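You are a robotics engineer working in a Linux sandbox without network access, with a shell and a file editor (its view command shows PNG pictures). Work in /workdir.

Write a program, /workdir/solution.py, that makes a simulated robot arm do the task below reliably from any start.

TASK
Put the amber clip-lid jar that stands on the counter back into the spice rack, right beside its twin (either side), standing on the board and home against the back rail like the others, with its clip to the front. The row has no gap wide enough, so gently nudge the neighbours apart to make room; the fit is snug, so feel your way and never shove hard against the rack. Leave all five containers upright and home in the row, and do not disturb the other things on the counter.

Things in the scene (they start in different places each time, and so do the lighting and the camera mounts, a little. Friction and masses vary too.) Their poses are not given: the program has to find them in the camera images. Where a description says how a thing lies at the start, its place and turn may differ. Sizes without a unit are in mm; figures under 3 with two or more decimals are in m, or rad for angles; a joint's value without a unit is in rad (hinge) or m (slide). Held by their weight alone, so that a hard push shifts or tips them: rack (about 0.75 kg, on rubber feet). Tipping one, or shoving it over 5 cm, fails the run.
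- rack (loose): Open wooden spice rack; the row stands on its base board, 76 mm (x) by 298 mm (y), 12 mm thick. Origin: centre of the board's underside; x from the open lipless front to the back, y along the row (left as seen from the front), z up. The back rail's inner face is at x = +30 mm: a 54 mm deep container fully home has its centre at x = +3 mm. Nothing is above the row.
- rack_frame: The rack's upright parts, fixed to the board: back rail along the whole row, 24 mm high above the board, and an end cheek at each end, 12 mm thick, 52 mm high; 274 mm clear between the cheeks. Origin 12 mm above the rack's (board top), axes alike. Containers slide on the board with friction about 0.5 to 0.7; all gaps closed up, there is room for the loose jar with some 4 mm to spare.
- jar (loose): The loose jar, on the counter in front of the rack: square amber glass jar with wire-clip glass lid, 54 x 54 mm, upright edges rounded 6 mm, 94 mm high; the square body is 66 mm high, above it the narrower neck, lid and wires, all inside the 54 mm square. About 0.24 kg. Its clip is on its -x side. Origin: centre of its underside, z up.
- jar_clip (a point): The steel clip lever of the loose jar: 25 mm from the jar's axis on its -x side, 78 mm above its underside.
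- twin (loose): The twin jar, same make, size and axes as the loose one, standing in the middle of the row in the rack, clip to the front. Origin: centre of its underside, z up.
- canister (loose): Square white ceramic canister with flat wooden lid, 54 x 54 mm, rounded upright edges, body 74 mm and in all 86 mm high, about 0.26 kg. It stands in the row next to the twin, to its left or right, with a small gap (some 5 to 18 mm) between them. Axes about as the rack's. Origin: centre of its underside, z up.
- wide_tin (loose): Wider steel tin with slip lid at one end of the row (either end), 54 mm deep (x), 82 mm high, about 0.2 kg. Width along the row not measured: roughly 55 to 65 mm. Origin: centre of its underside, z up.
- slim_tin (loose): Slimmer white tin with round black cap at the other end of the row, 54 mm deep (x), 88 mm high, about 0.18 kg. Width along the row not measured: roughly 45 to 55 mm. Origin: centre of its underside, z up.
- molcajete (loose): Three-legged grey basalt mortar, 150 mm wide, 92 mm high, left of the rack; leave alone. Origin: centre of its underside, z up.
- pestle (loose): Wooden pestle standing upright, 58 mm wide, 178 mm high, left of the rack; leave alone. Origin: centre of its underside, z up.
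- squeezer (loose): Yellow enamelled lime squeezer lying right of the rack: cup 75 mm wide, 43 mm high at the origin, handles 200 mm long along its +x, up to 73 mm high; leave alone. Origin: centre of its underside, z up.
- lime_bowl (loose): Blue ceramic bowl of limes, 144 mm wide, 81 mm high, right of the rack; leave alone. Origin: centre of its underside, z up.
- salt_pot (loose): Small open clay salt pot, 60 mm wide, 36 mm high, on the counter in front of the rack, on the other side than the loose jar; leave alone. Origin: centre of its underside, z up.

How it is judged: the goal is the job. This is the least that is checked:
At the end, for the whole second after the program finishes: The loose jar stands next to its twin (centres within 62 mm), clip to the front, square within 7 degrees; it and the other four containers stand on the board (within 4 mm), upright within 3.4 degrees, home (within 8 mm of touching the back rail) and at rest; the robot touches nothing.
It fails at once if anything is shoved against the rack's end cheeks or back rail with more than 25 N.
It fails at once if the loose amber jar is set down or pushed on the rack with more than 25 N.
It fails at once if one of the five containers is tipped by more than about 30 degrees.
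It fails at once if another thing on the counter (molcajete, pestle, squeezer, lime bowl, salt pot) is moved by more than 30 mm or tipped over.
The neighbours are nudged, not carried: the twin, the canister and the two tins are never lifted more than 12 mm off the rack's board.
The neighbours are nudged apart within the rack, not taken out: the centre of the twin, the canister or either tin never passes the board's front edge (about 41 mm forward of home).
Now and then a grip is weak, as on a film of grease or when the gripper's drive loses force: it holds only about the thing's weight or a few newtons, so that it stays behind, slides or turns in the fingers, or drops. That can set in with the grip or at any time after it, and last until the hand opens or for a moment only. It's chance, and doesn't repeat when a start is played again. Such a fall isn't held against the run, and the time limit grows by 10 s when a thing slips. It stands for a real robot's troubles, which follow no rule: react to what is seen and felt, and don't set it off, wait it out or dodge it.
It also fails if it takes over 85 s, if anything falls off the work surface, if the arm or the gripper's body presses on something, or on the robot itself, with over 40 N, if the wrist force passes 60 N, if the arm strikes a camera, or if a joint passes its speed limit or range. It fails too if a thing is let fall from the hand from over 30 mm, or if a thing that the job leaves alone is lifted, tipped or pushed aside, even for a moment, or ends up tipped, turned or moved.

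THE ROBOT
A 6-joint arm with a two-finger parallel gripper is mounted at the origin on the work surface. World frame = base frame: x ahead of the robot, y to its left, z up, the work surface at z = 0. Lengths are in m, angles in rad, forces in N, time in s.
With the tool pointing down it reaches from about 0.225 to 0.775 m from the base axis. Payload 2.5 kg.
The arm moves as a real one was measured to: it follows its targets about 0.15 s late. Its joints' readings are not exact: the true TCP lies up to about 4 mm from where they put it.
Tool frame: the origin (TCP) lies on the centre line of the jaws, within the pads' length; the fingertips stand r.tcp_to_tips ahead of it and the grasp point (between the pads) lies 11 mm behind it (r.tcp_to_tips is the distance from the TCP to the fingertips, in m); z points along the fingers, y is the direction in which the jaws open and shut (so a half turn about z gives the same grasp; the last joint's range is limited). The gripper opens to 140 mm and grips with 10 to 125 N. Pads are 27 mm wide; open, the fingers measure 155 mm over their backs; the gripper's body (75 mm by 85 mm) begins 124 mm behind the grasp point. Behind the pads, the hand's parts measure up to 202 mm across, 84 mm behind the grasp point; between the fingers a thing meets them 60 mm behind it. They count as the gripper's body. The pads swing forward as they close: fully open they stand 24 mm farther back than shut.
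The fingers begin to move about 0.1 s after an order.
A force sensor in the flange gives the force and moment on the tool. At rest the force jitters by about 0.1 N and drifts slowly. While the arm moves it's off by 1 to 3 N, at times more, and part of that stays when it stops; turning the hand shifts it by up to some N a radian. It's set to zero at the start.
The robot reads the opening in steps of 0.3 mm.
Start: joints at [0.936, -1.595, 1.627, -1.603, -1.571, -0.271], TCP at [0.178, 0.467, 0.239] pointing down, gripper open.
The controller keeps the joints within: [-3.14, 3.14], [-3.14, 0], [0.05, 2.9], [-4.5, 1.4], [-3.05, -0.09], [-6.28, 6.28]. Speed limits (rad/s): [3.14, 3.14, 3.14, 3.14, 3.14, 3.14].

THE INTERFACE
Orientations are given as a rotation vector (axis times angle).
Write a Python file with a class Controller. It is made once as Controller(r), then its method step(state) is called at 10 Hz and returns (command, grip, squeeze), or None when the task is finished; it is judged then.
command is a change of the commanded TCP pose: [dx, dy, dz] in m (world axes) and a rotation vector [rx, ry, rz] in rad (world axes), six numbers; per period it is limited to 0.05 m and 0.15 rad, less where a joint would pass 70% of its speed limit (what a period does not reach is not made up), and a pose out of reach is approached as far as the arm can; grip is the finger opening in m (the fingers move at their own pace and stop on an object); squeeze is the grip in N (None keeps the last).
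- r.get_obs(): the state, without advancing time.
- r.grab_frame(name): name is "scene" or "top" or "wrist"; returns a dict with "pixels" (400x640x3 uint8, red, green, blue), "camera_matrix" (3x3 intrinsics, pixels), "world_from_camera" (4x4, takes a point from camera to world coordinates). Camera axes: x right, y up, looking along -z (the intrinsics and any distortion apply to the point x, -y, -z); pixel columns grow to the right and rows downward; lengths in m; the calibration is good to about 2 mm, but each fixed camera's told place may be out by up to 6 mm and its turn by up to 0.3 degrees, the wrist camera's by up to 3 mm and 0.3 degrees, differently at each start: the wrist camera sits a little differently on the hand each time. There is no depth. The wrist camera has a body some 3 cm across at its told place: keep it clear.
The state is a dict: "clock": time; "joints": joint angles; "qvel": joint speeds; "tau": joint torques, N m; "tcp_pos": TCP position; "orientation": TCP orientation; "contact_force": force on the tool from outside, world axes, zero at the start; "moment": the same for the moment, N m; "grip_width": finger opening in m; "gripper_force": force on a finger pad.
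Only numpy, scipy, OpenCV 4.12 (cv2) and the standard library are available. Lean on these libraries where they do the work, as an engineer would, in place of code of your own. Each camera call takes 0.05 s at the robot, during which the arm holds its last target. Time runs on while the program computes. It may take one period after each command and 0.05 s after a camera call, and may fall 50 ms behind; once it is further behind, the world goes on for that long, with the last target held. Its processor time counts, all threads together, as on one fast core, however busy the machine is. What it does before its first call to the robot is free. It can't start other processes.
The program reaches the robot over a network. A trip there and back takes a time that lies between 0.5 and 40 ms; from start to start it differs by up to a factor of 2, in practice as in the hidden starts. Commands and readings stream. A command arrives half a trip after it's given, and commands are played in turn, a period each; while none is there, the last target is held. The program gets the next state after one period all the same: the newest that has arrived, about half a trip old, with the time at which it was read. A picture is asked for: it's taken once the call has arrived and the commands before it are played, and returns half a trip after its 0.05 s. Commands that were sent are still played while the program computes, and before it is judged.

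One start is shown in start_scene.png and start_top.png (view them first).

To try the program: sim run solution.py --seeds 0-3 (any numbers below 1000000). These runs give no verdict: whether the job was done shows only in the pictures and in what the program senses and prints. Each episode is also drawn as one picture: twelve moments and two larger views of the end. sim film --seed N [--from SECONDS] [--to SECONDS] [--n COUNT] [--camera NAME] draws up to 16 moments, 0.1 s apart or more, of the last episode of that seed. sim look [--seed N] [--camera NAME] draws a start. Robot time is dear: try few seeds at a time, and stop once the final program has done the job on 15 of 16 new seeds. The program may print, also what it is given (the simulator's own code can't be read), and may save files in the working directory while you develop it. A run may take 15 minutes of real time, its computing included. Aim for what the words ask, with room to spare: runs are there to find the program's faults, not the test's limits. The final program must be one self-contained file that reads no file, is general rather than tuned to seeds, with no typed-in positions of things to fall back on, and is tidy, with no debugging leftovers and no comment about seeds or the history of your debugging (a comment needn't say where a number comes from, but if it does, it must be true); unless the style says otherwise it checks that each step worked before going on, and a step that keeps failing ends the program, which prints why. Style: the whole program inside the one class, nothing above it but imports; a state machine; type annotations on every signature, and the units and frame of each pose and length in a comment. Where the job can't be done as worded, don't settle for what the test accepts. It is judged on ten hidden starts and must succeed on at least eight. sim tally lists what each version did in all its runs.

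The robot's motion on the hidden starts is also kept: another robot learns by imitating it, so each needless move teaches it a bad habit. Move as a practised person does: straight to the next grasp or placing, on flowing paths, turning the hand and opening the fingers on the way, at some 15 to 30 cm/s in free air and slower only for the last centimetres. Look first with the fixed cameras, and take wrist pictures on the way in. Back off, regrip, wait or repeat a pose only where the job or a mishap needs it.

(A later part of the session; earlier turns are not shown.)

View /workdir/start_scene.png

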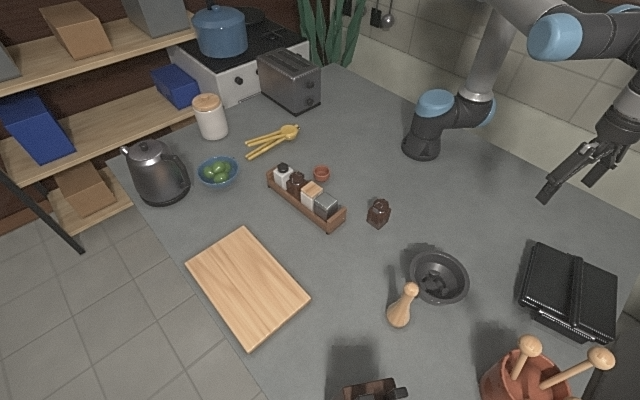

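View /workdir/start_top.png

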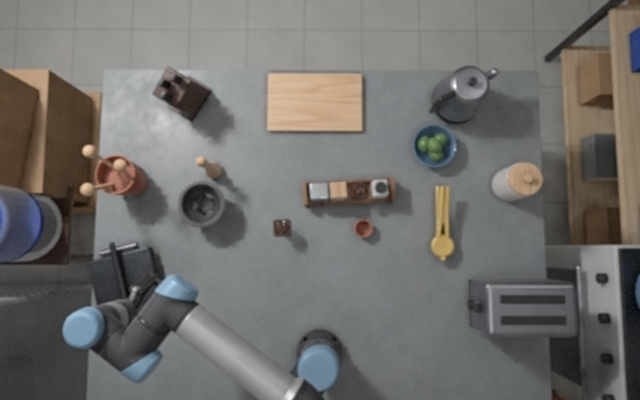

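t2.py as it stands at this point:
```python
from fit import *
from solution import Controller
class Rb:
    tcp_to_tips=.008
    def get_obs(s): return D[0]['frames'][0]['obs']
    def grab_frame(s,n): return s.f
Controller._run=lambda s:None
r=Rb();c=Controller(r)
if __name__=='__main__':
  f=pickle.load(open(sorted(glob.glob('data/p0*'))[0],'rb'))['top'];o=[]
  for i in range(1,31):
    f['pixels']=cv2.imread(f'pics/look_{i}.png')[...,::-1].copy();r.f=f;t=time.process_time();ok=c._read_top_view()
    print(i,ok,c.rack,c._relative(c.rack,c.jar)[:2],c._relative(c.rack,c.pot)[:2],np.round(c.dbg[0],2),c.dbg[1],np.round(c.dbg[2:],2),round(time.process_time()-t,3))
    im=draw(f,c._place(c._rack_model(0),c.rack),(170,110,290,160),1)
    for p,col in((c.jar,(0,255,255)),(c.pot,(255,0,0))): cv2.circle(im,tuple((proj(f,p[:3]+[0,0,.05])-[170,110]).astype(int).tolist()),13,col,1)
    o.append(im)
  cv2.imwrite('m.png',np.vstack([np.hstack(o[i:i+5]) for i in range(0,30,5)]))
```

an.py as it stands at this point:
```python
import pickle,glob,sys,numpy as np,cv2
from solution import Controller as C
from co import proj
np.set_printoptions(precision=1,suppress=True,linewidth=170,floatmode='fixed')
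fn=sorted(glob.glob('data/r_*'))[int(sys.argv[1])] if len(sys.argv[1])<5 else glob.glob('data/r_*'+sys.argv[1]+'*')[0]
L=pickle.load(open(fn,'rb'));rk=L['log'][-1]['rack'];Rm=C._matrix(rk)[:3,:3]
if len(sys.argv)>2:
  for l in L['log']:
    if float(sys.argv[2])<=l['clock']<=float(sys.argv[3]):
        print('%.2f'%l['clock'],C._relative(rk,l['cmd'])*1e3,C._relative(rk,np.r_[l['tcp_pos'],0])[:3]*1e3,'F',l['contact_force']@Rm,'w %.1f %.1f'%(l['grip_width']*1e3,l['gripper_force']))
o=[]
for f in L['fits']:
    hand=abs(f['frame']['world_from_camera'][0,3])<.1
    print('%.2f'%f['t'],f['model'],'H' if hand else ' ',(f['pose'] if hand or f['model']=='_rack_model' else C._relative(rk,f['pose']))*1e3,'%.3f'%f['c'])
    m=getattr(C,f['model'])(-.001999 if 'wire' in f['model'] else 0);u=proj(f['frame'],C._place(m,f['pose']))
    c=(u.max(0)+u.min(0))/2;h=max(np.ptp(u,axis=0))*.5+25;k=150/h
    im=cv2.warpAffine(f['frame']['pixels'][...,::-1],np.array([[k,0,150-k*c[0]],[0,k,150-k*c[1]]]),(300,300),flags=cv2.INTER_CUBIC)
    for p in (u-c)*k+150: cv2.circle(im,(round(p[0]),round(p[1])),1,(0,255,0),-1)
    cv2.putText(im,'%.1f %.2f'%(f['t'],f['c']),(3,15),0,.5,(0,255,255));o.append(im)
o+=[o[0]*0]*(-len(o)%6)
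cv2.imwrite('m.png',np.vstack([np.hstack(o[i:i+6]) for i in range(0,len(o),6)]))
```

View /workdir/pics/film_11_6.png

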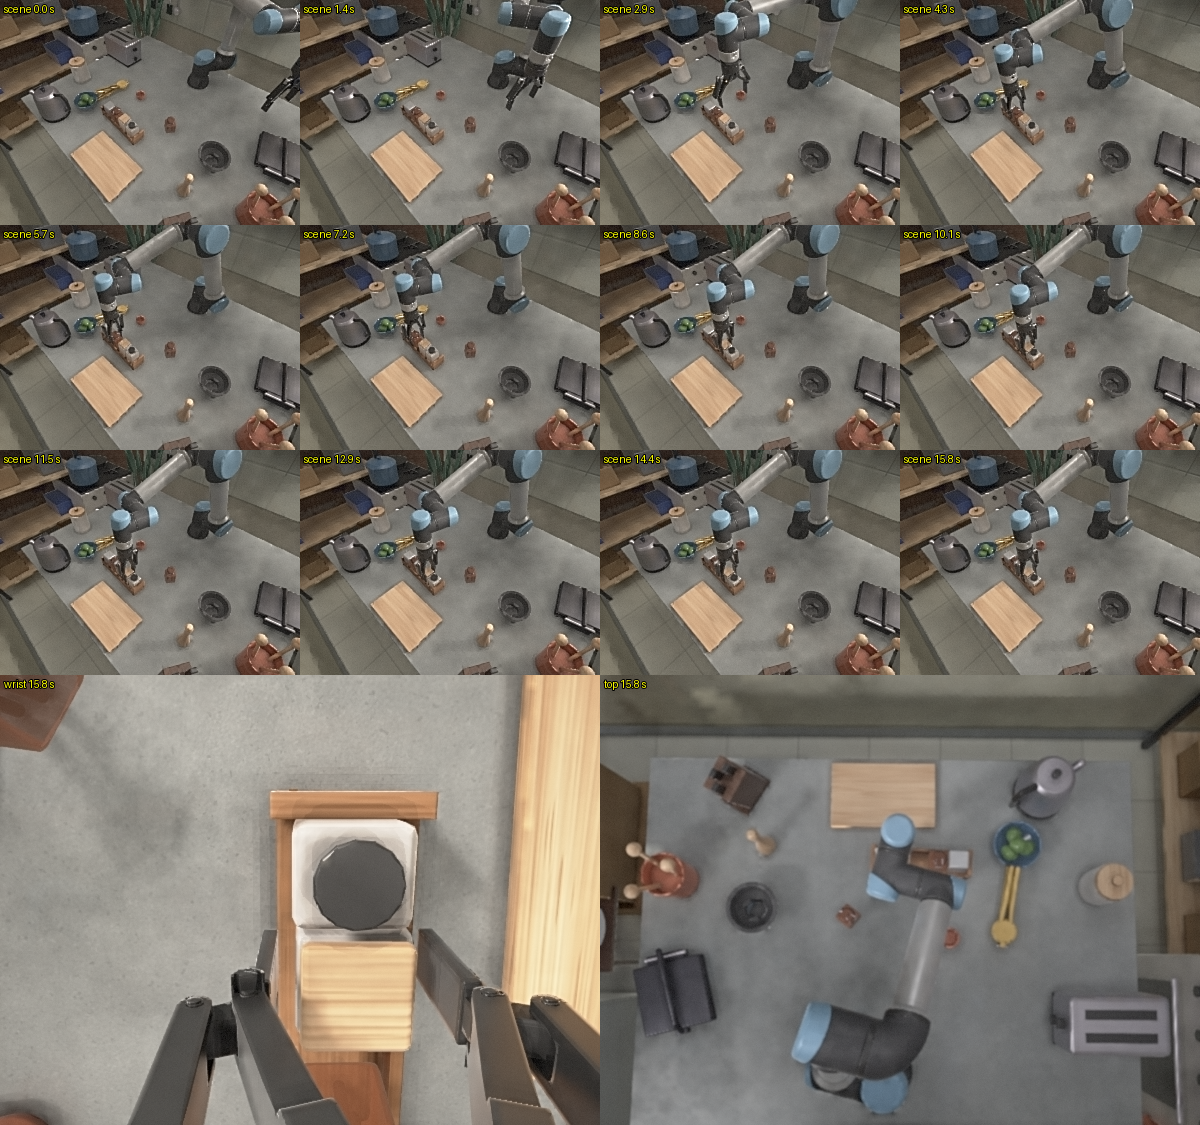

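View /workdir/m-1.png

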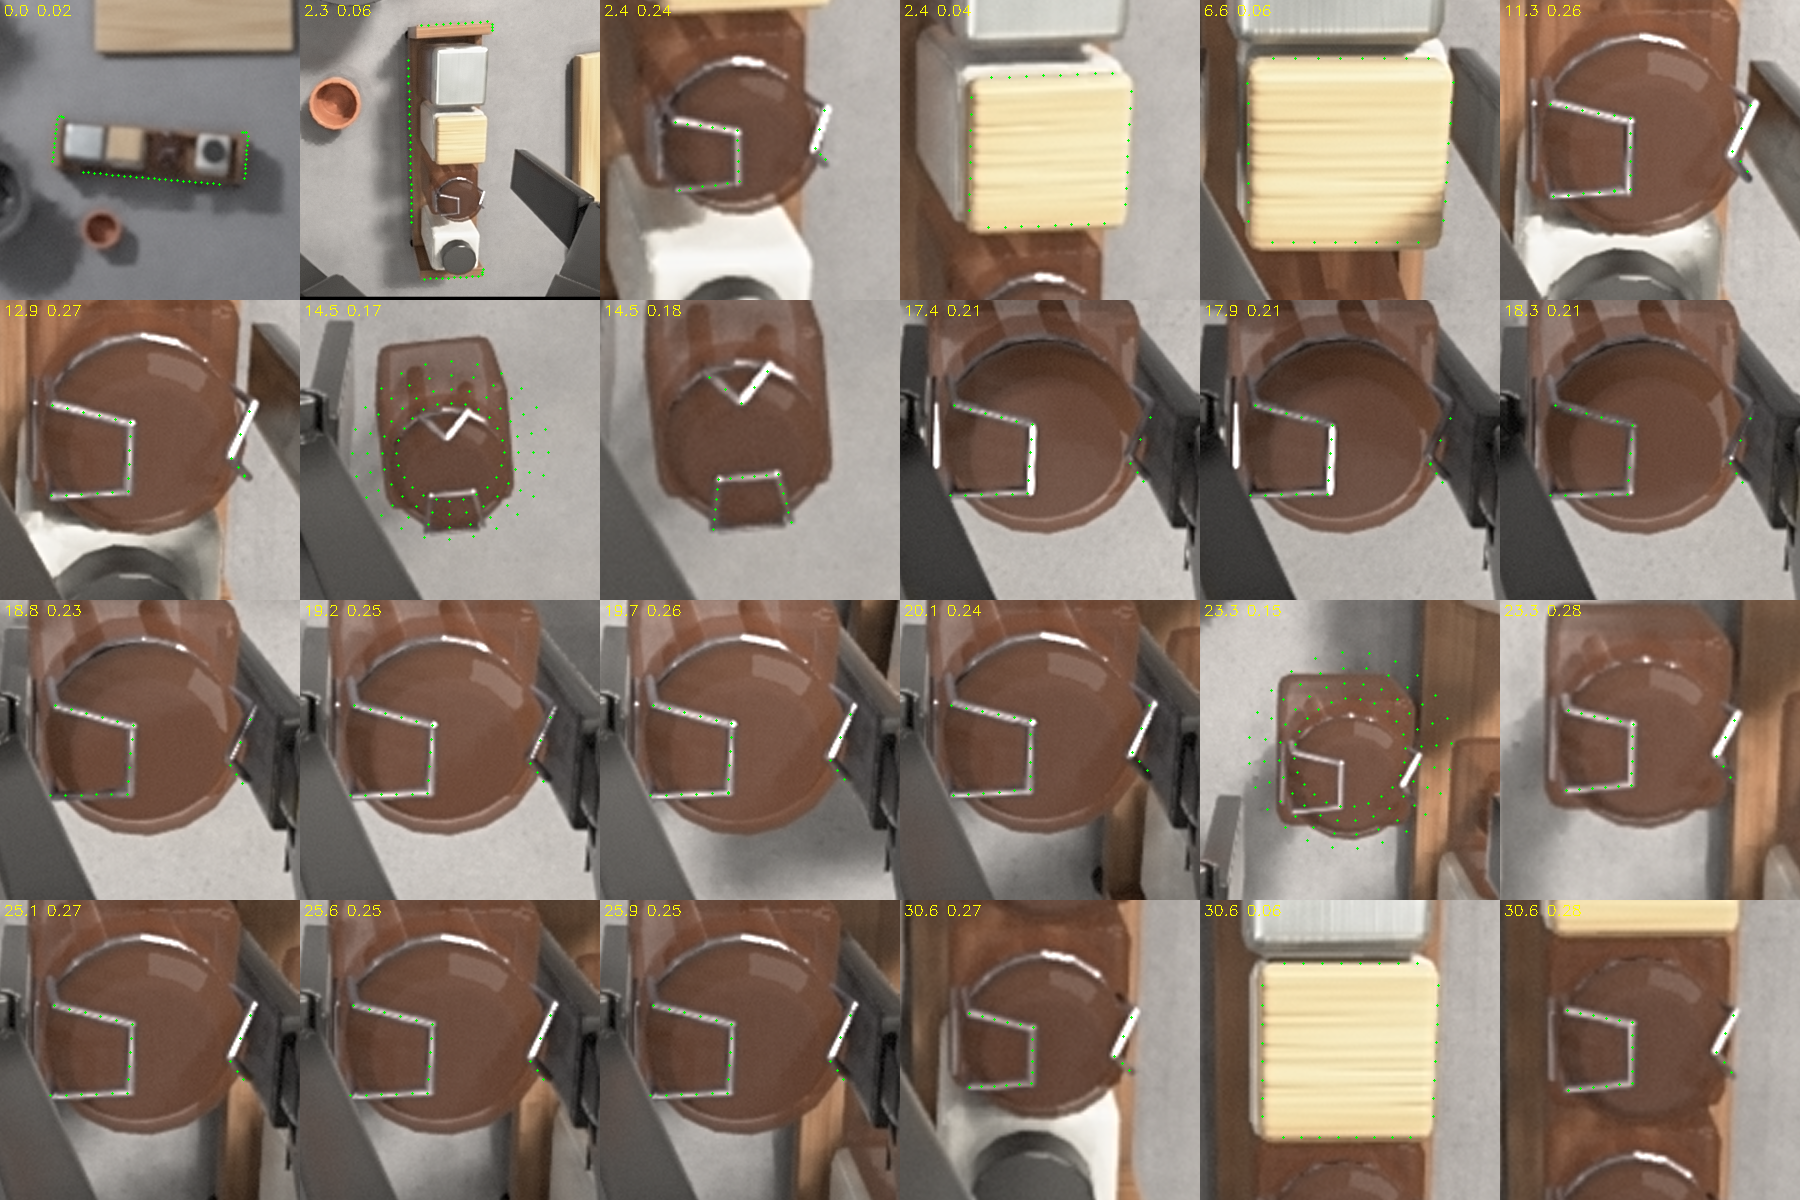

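```bash
cd /workdir; cat > t5.py <<'E'
from t2 import *
import itertools
Fs=[]
for fn in sorted(glob.glob('data/r_*')):
    for f in pickle.load(open(fn,'rb'))['fits']:
        if f['model']=='_wire_model':
            f['hand']=abs(f['frame']['world_from_camera'][0,3])<.1;Fs.append(f)
def feat(fr,k):
    g=np.log(fr['pixels'].astype(np.float32)+20)
    return np.minimum(cv2.morphologyEx(g[...,2]-k*g[...,0],cv2.MORPH_TOPHAT,np.ones((9,9),np.uint8)),.4)
for k in(0,.5,.7,1):
    print(k,np.round([c._fit(f['frame'],feat(f['frame'],k),c._wire_model,f['pose'],(.002,.002,0,.01),.002)[1] for f in Fs],2))
def pts(g):
    bx,by,bz,lx,ly,lz,mx,mz,hx,hy,hz=g*1e-3
    W=[((lx,-ly,lz),(bx,-by,bz),6),((bx,-by,bz),(bx,by,bz),6),((lx,ly,lz),(bx,by,bz),6),((hx,hy,hz),(mx,0,mz),3),((hx,-hy,hz),(mx,0,mz),3)]
    return np.vstack([np.linspace(a,b,n) for a,b,n in W])
g=np.array([-3,8.3,92,-20,11,89,19.2,92,24.5,8,85.]);g0=g.copy()
for f in Fs:
    f['G']=cv2.GaussianBlur(feat(f['frame'],.5),(0,0),1.2)
    if f['hand']: f['pose'][3]=0
sc=lambda f,P,p:c._sample(f['frame'],f['G'],c._place(P,p[None])).mean()
for it in range(6):
    P=pts(g)
    for f in Fs:
        B=np.array([[1,0,0,0],[0,1,0,0],[0,0,2,0] if f['hand'] else [0,0,0,30]])*1e-3
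        r_=optimize.minimize(lambda d:-sc(f,P,f['pose']+d@B),np.zeros(3),method='Nelder-Mead',options=dict(initial_simplex=np.eye(4,3,-1)*.7,xatol=.02));f['pose']=f['pose']+r_.x@B
    r_=optimize.minimize(lambda g:-np.mean([sc(f,pts(g),f['pose']) for f in Fs])+2e-4*np.sum((g-g0)**2),g,method='Powell',options=dict(xtol=.02,ftol=1e-4));g=r_.x;print(g.round(1),r_.fun)
print(np.array([f['pose']*1e3 for f in Fs if f['hand']]).round(1))
o=[]
for f in Fs[::3]:
    u=proj(f['frame'],f['pose'][:3]+[0,0,.09]).astype(int).clip(65,[570,335]);o.append(draw(f['frame'],c._place(pts(g),f['pose']),(u[0]-65,u[1]-50,130,100),3))
o+=[o[0]*0]*(-len(o)%4)
cv2.imwrite('m.png',np.vstack([np.hstack(o[i:i+4]) for i in range(0,len(o),4)]))
E
OMP_NUM_THREADS=1 python3 t5.py; python3 an.py -1 25.5 29.5 | grep F | tail -22;python3 an.py -3 7.5 9.5 | grep F; OMP_NUM_THREADS=1 python3 t5.py >/dev/null
```

View /workdir/m.png

```text
0 [0.24 0.21 0.26 0.18 0.18 0.2  0.18 0.17 0.3  0.29 0.26 0.28 0.28 0.27 0.27 0.23 0.27 0.24 0.26 0.27 0.18 0.21 0.21 0.21 0.23 0.25 0.26 0.24 0.28
 0.27 0.25 0.25 0.27 0.28]
0.5 [0.22 0.21 0.25 0.19 0.19 0.19 0.18 0.17 0.29 0.28 0.24 0.29 0.28 0.28 0.28 0.22 0.26 0.22 0.27 0.27 0.17 0.22 0.21 0.21 0.23 0.26 0.26 0.26 0.28
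 0.27 0.26 0.26 0.27 0.28]
0.7 [0.2  0.21 0.24 0.18 0.18 0.18 0.18 0.17 0.27 0.27 0.23 0.28 0.28 0.28 0.28 0.2  0.25 0.2  0.27 0.27 0.17 0.2  0.2  0.19 0.21 0.24 0.25 0.25 0.27
 0.26 0.25 0.25 0.25 0.27]
1 [0.13 0.2  0.18 0.17 0.17 0.17 0.17 0.17 0.2  0.2  0.16 0.23 0.22 0.23 0.23 0.15 0.22 0.13 0.21 0.2  0.13 0.15 0.15 0.16 0.16 0.17 0.18 0.18 0.21
 0.18 0.18 0.18 0.19 0.2 ]
[ -3.1   7.9  92.4 -18.2  11.1  89.1  19.3  91.   23.3   5.3  86. ] -0.30019561901348957
[ -3.1   7.9  92.4 -18.2  11.1  89.1  19.3  91.   23.3   5.3  86. ] -0.30152936407488445
[ -3.1   7.9  92.4 -18.2  11.1  89.1  19.3  91.   23.3   5.3  86. ] -0.3016008727065958
[ -3.1   7.9  92.4 -18.2  11.1  89.1  19.3  91.   23.3   5.3  86. ] -0.301659343163845
[ -3.1   7.9  92.4 -18.2  11.1  89.1  19.3  91.   23.3   5.3  86. ] -0.30168112655017076
[ -3.1   7.9  92.4 -18.2  11.1  89.1  19.3  91.   23.3   5.3  86. ] -0.30169115865082674
[[ -1.    0.2 -43.3   0. ]
 [ -1.5   1.9 -40.4   0. ]
 [ -1.2   0.6 -42.5   0. ]
 [ -1.2   0.  -43.4   0. ]
 [ -1.1  -0.2 -43.9   0. ]
 [  0.1  -1.9 -46.5   0. ]
 [  0.1  -2.  -46.7   0. ]
 [ -0.6   0.6 -41.9   0. ]
 [ -0.9   1.  -41.1   0. ]
 [ -0.7   0.6 -42.2   0. ]
 [ -0.8   0.5 -42.5   0. ]
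 [ -1.    1.5 -40.7   0. ]
 [ -0.9   0.6 -41.7   0. ]
 [ -0.8  -0.1 -43.    0. ]
 [ -0.7  -0.3 -43.2   0. ]]
27.38 [-12.0  -3.4  56.5   0.0] [-23.9  -3.5  60.0] F [-0.8 -0.9 -2.6] w 52.8 41.4
27.48 [-7.0 -3.4 56.5  0.0] [-19.1  -3.5  57.8] F [ 0.2 -1.2 -2.3] w 52.8 41.4
27.58 [-2.0 -3.4 56.5  0.0] [-14.2  -3.5  56.7] F [-0.7 -1.6 -2.1] w 52.8 41.4
27.68 [-0.0 -3.4 56.5  0.0] [-9.1 -3.5 56.4] F [-0.1 -1.9 -1.4] w 52.8 41.4
27.78 [ 0.7 -3.4 56.5  0.0] [-4.4 -3.5 56.4] F [-0.8 -1.1 -3.0] w 52.8 41.4
27.88 [ 1.4 -3.4 56.5  0.0] [-1.5 -3.5 56.3] F [-0.6 -1.0 -3.1] w 52.8 41.4
27.98 [ 2.1 -3.4 56.5  0.0] [-0.1 -3.5 56.3] F [-0.2 -0.8 -2.0] w 52.8 41.4
28.08 [ 2.8 -3.4 56.5  0.0] [ 0.9 -3.5 56.3] F [-0.9 -0.9 -2.4] w 52.8 41.4
28.18 [ 3.5 -3.4 56.5  0.0] [ 1.6 -3.5 56.3] F [-0.7 -0.8 -2.6] w 52.8 41.4
28.28 [ 4.2 -3.4 56.5  0.0] [ 2.3 -3.5 56.3] F [-0.6 -0.8 -3.0] w 52.8 41.4
28.38 [ 4.9 -3.4 56.5  0.0] [ 2.7 -3.5 56.2] F [-4.7 -1.4 -1.9] w 52.8 41.5
28.48 [ 2.6 -3.4 56.5  0.0] [ 2.9 -3.5 55.9] F [-9.0 -1.6 -0.5] w 52.8 41.7
28.58 [ 2.6 -3.4 55.8  0.0] [ 3.2 -3.5 55.9] F [-6.2 -1.0 -1.9] w 52.8 41.5
28.68 [ 2.6 -3.4 55.1  0.0] [ 2.9 -3.4 56.0] F [-1.5 -0.8 -2.1] w 52.8 41.5
28.78 [ 2.6 -3.4 54.4  0.0] [ 2.6 -3.4 55.8] F [-0.9 -0.7 -2.1] w 52.8 41.5
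28.88 [ 2.6 -3.4 53.7  0.0] [ 2.4 -3.5 55.2] F [-0.3 -0.9 -2.5] w 52.8 41.5
28.98 [ 2.6 -3.4 53.0  0.0] [ 2.4 -3.4 54.5] F [-0.5 -0.9 -2.7] w 52.8 41.5
29.08 [ 2.6 -3.4 54.4  0.0] [ 2.7 -3.5 54.1] F [-2.4 -1.0  5.9] w 52.8 42.3
29.18 [ 2.6 -3.4 54.4  0.0] [ 2.8 -3.4 54.1] F [-3.4 -1.2  8.3] w 52.8 42.5
29.28 [ 2.6 -3.4 54.4  0.0] [ 2.7 -3.5 54.2] F [-0.3 -0.6 -0.9] w 52.8 41.7
29.38 [ 2.6 -3.4 56.0  0.0] [ 2.6 -3.5 54.3] F [-0.7 -1.1 -0.1] w 71.4 0.0
29.48 [ 2.6 -3.4 60.7  0.0] [ 2.5 -3.4 54.6] F [-0.8 -0.5 -0.1] w 72.0 0.0
7.56 [ 1.5 35.9 53.5  0.0] [ 1.6 35.8 53.7] F [ 1.1 -0.5  0.9] w 53.5 21.7
7.66 [ 1.5 40.9 53.5  0.0] [ 1.6 35.8 53.7] F [ 1.0 -0.6  1.6] w 53.5 21.7
7.76 [ 1.5 45.9 53.5  0.0] [ 1.6 36.3 53.7] F [ 1.6 -1.5  0.9] w 53.5 21.7
7.86 [ 1.5 50.9 53.5  0.0] [ 1.6 39.5 53.7] F [ 1.4 -0.6  1.5] w 53.5 21.7
7.96 [ 1.5 55.9 53.5  0.0] [ 1.6 44.1 53.7] F [0.0 0.2 1.4] w 53.5 21.7
8.06 [ 1.5 60.1 53.5  0.0] [ 1.6 48.9 53.7] F [ 1.3 -0.9  1.1] w 53.5 21.7
8.16 [ 1.5 62.3 53.5  0.0] [ 1.7 53.8 53.7] F [ 1.5 -2.0  1.1] w 53.5 21.7
8.26 [ 1.5 63.3 53.5  0.0] [ 1.6 58.1 53.6] F [ 1.1 -0.1  1.6] w 53.5 21.7
8.36 [ 1.5 64.0 53.5  0.0] [ 1.6 60.9 53.7] F [ 0.3 -0.2  1.3] w 53.5 21.7
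8.46 [ 1.5 64.7 53.5  0.0] [ 1.6 62.5 53.7] F [ 0.1 -1.1  1.3] w 53.5 21.7
8.56 [ 1.5 65.4 53.5  0.0] [ 1.6 63.1 53.7] F [ 0.2 -5.9  1.0] w 53.5 21.7
8.66 [ 1.5 66.1 53.5  0.0] [ 1.6 63.6 53.7] F [ 0.7 -6.4  1.3] w 53.5 21.7
8.76 [ 1.5 66.8 53.5  0.0] [ 1.6 64.3 53.7] F [ 0.5 -6.4  0.8] w 53.5 21.7
8.86 [ 1.5 67.5 53.5  0.0] [ 1.6 65.0 53.7] F [ 0.5 -6.9  0.8] w 53.5 21.7
8.96 [ 1.5 68.2 53.5  0.0] [ 1.6 65.7 53.7] F [ 0.9 -6.6  1.3] w 53.5 21.7
9.06 [ 1.5 68.9 53.5  0.0] [ 1.6 66.4 53.7] F [ 0.4 -6.5  1.3] w 53.5 21.7
9.16 [ 1.5 69.6 53.5  0.0] [ 1.6 67.1 53.7] F [ 0.3 -6.4  1.4] w 53.5 21.7
9.26 [ 1.5 70.3 53.5  0.0] [ 1.6 67.8 53.7] F [ 0.6 -6.4  1.7] w 53.5 21.7
9.36 [ 1.5 70.3 53.5  0.0] [ 1.7 68.5 53.7] F [ 0.8 -6.5  1.6] w 53.5 21.7
9.46 [ 1.5 70.3 53.5  0.0] [ 1.6 69.1 53.7] F [ 0.3 -6.6  1.6] w 53.5 21.7
```

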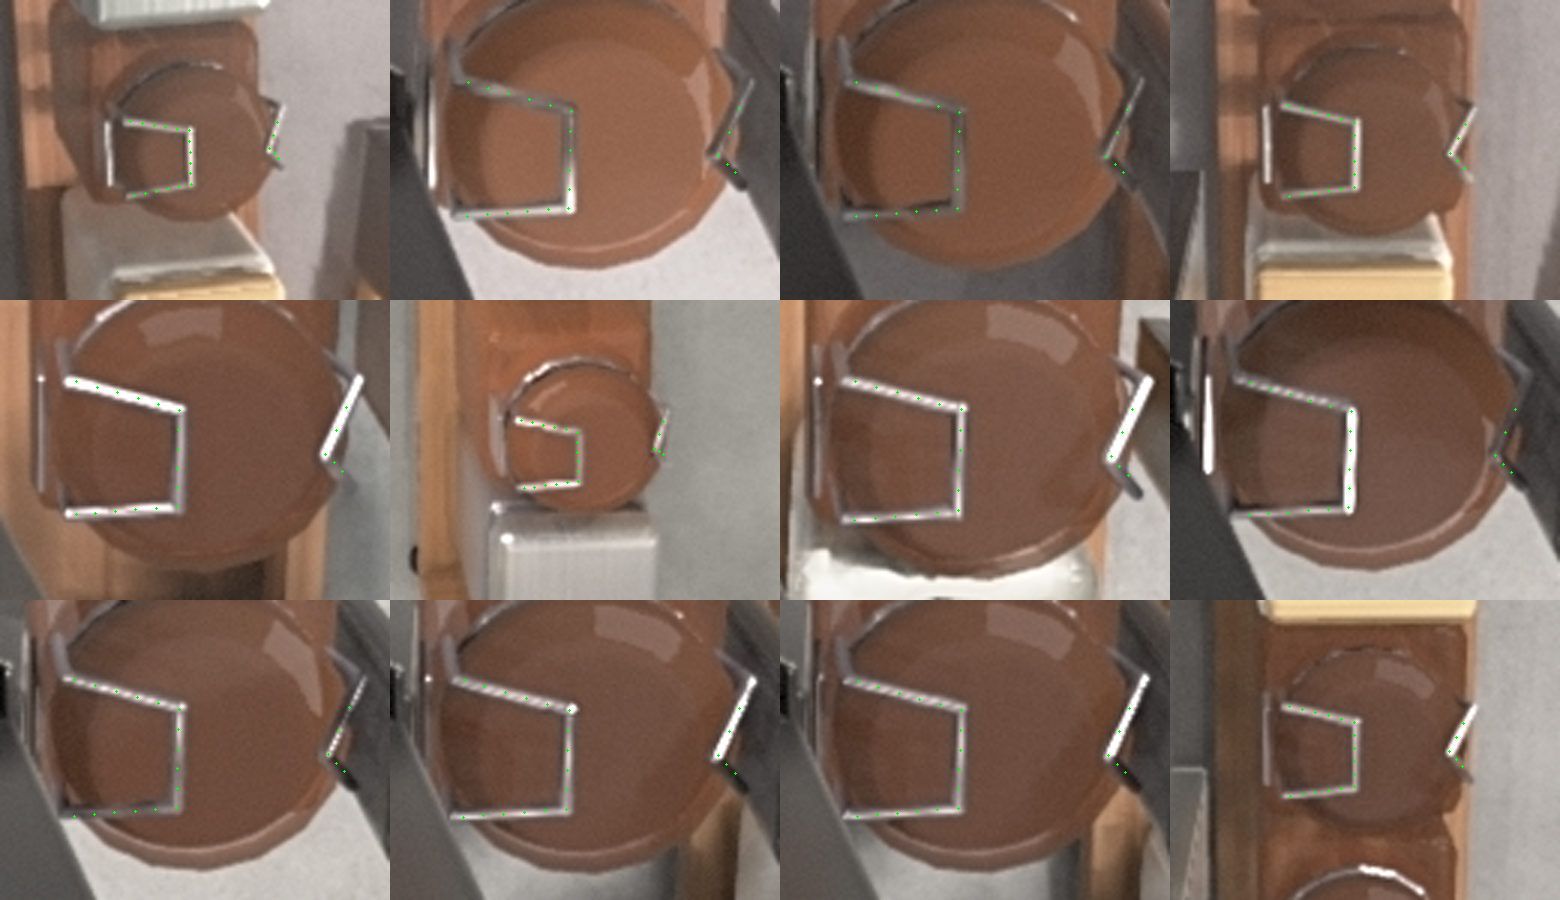

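```bash
cd /workdir; python3 an.py -3 4.5 6.3 | grep F; cat > t6.py <<'E'
from t2 import *
o=[]
for fn in sorted(glob.glob('data/r_*'))[int(sys.argv[1]):]:
    L=pickle.load(open(fn,'rb'));rk=L['log'][-1]['rack'];ts=[]
    for f in L['fits'][1:]:
        if f['model'] in('_lid_model','_wire_model') and abs(f['frame']['world_from_camera'][0,3])>.1 and f['span'][3]<1 and f['t'] not in ts:
            ts.append(f['t'])
            if len(ts)>3 and f is not L['fits'][-3]: continue
            Y,X=np.meshgrid(np.arange(.17,-.17,-.0003),np.arange(-.06,.06,.0003),indexing='ij')
            P=c._place(np.c_[X.ravel(),Y.ravel(),X.ravel()*0+.09],rk).reshape(*X.shape,3)
            o.append(c._sample(f['frame'],f['frame']['pixels'][...,::-1].copy(),P)[:,60:340])
cv2.imwrite('m.png',np.hstack(o[:7]))
E
python3 t6.py -3
```

View /workdir/m.png

```text
4.51 [  1.5 -27.5  53.5   0.0] [  1.4 -27.5  55.0] F [ 1.3  0.2 -0.5] w 72.0 0.0
4.61 [  1.5 -27.5  53.5   0.0] [  1.5 -27.5  53.9] F [ 0.9 -0.1  0.2] w 72.0 0.0
4.71 [  1.5 -27.5  53.5   0.0] [  1.5 -27.5  53.8] F [ 2.9 -0.9 -0.8] w 53.5 20.9
4.81 [  1.5 -27.5  53.5   0.0] [  1.6 -27.5  53.7] F [-0.3 -0.1  2.8] w 53.5 21.4
4.91 [  1.5 -32.5  53.5   0.0] [  1.6 -27.5  53.8] F [-0.1 -0.1  2.7] w 53.5 21.4
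5.01 [  1.5 -37.5  53.5   0.0] [  1.6 -28.0  53.7] F [0.1 2.2 2.2] w 53.5 21.4
5.11 [  1.5 -40.7  53.5   0.0] [  1.7 -31.1  53.8] F [0.1 1.8 1.6] w 53.5 21.4
5.21 [  1.5 -42.4  53.5   0.0] [  1.7 -35.5  53.8] F [1.2 1.2 2.0] w 53.5 21.4
5.31 [  1.5 -43.2  53.5   0.0] [  1.7 -39.0  53.7] F [0.9 1.3 2.7] w 53.5 21.4
5.41 [  1.5 -43.9  53.5   0.0] [  1.7 -41.3  53.7] F [0.7 1.6 2.3] w 53.5 21.4
5.51 [  1.5 -44.6  53.5   0.0] [  1.6 -42.5  53.7] F [0.8 1.8 2.7] w 53.5 21.4
5.61 [  1.5 -45.3  53.5   0.0] [  1.7 -43.4  53.8] F [0.9 1.8 2.4] w 53.5 21.4
5.71 [  1.5 -46.0  53.5   0.0] [  1.6 -44.2  53.7] F [0.9 1.7 2.7] w 53.5 21.4
5.81 [  1.5 -46.7  53.5   0.0] [  1.7 -44.9  53.8] F [0.9 1.8 2.4] w 53.5 21.4
5.91 [  1.5 -44.8  53.5   0.0] [  1.7 -45.1  53.8] F [0.0 6.4 3.8] w 53.5 21.5
6.01 [  1.5 -44.8  53.5   0.0] [  1.7 -45.2  53.8] F [0.4 6.3 3.3] w 53.5 21.5
6.11 [  1.5 -44.8  53.5   0.0] [  1.7 -45.0  53.8] F [0.7 1.7 1.8] w 53.5 21.4
6.21 [  1.5 -43.0  53.5   0.0] [  1.5 -44.9  53.6] F [ 0.9  0.5 -0.4] w 71.7 0.0
```

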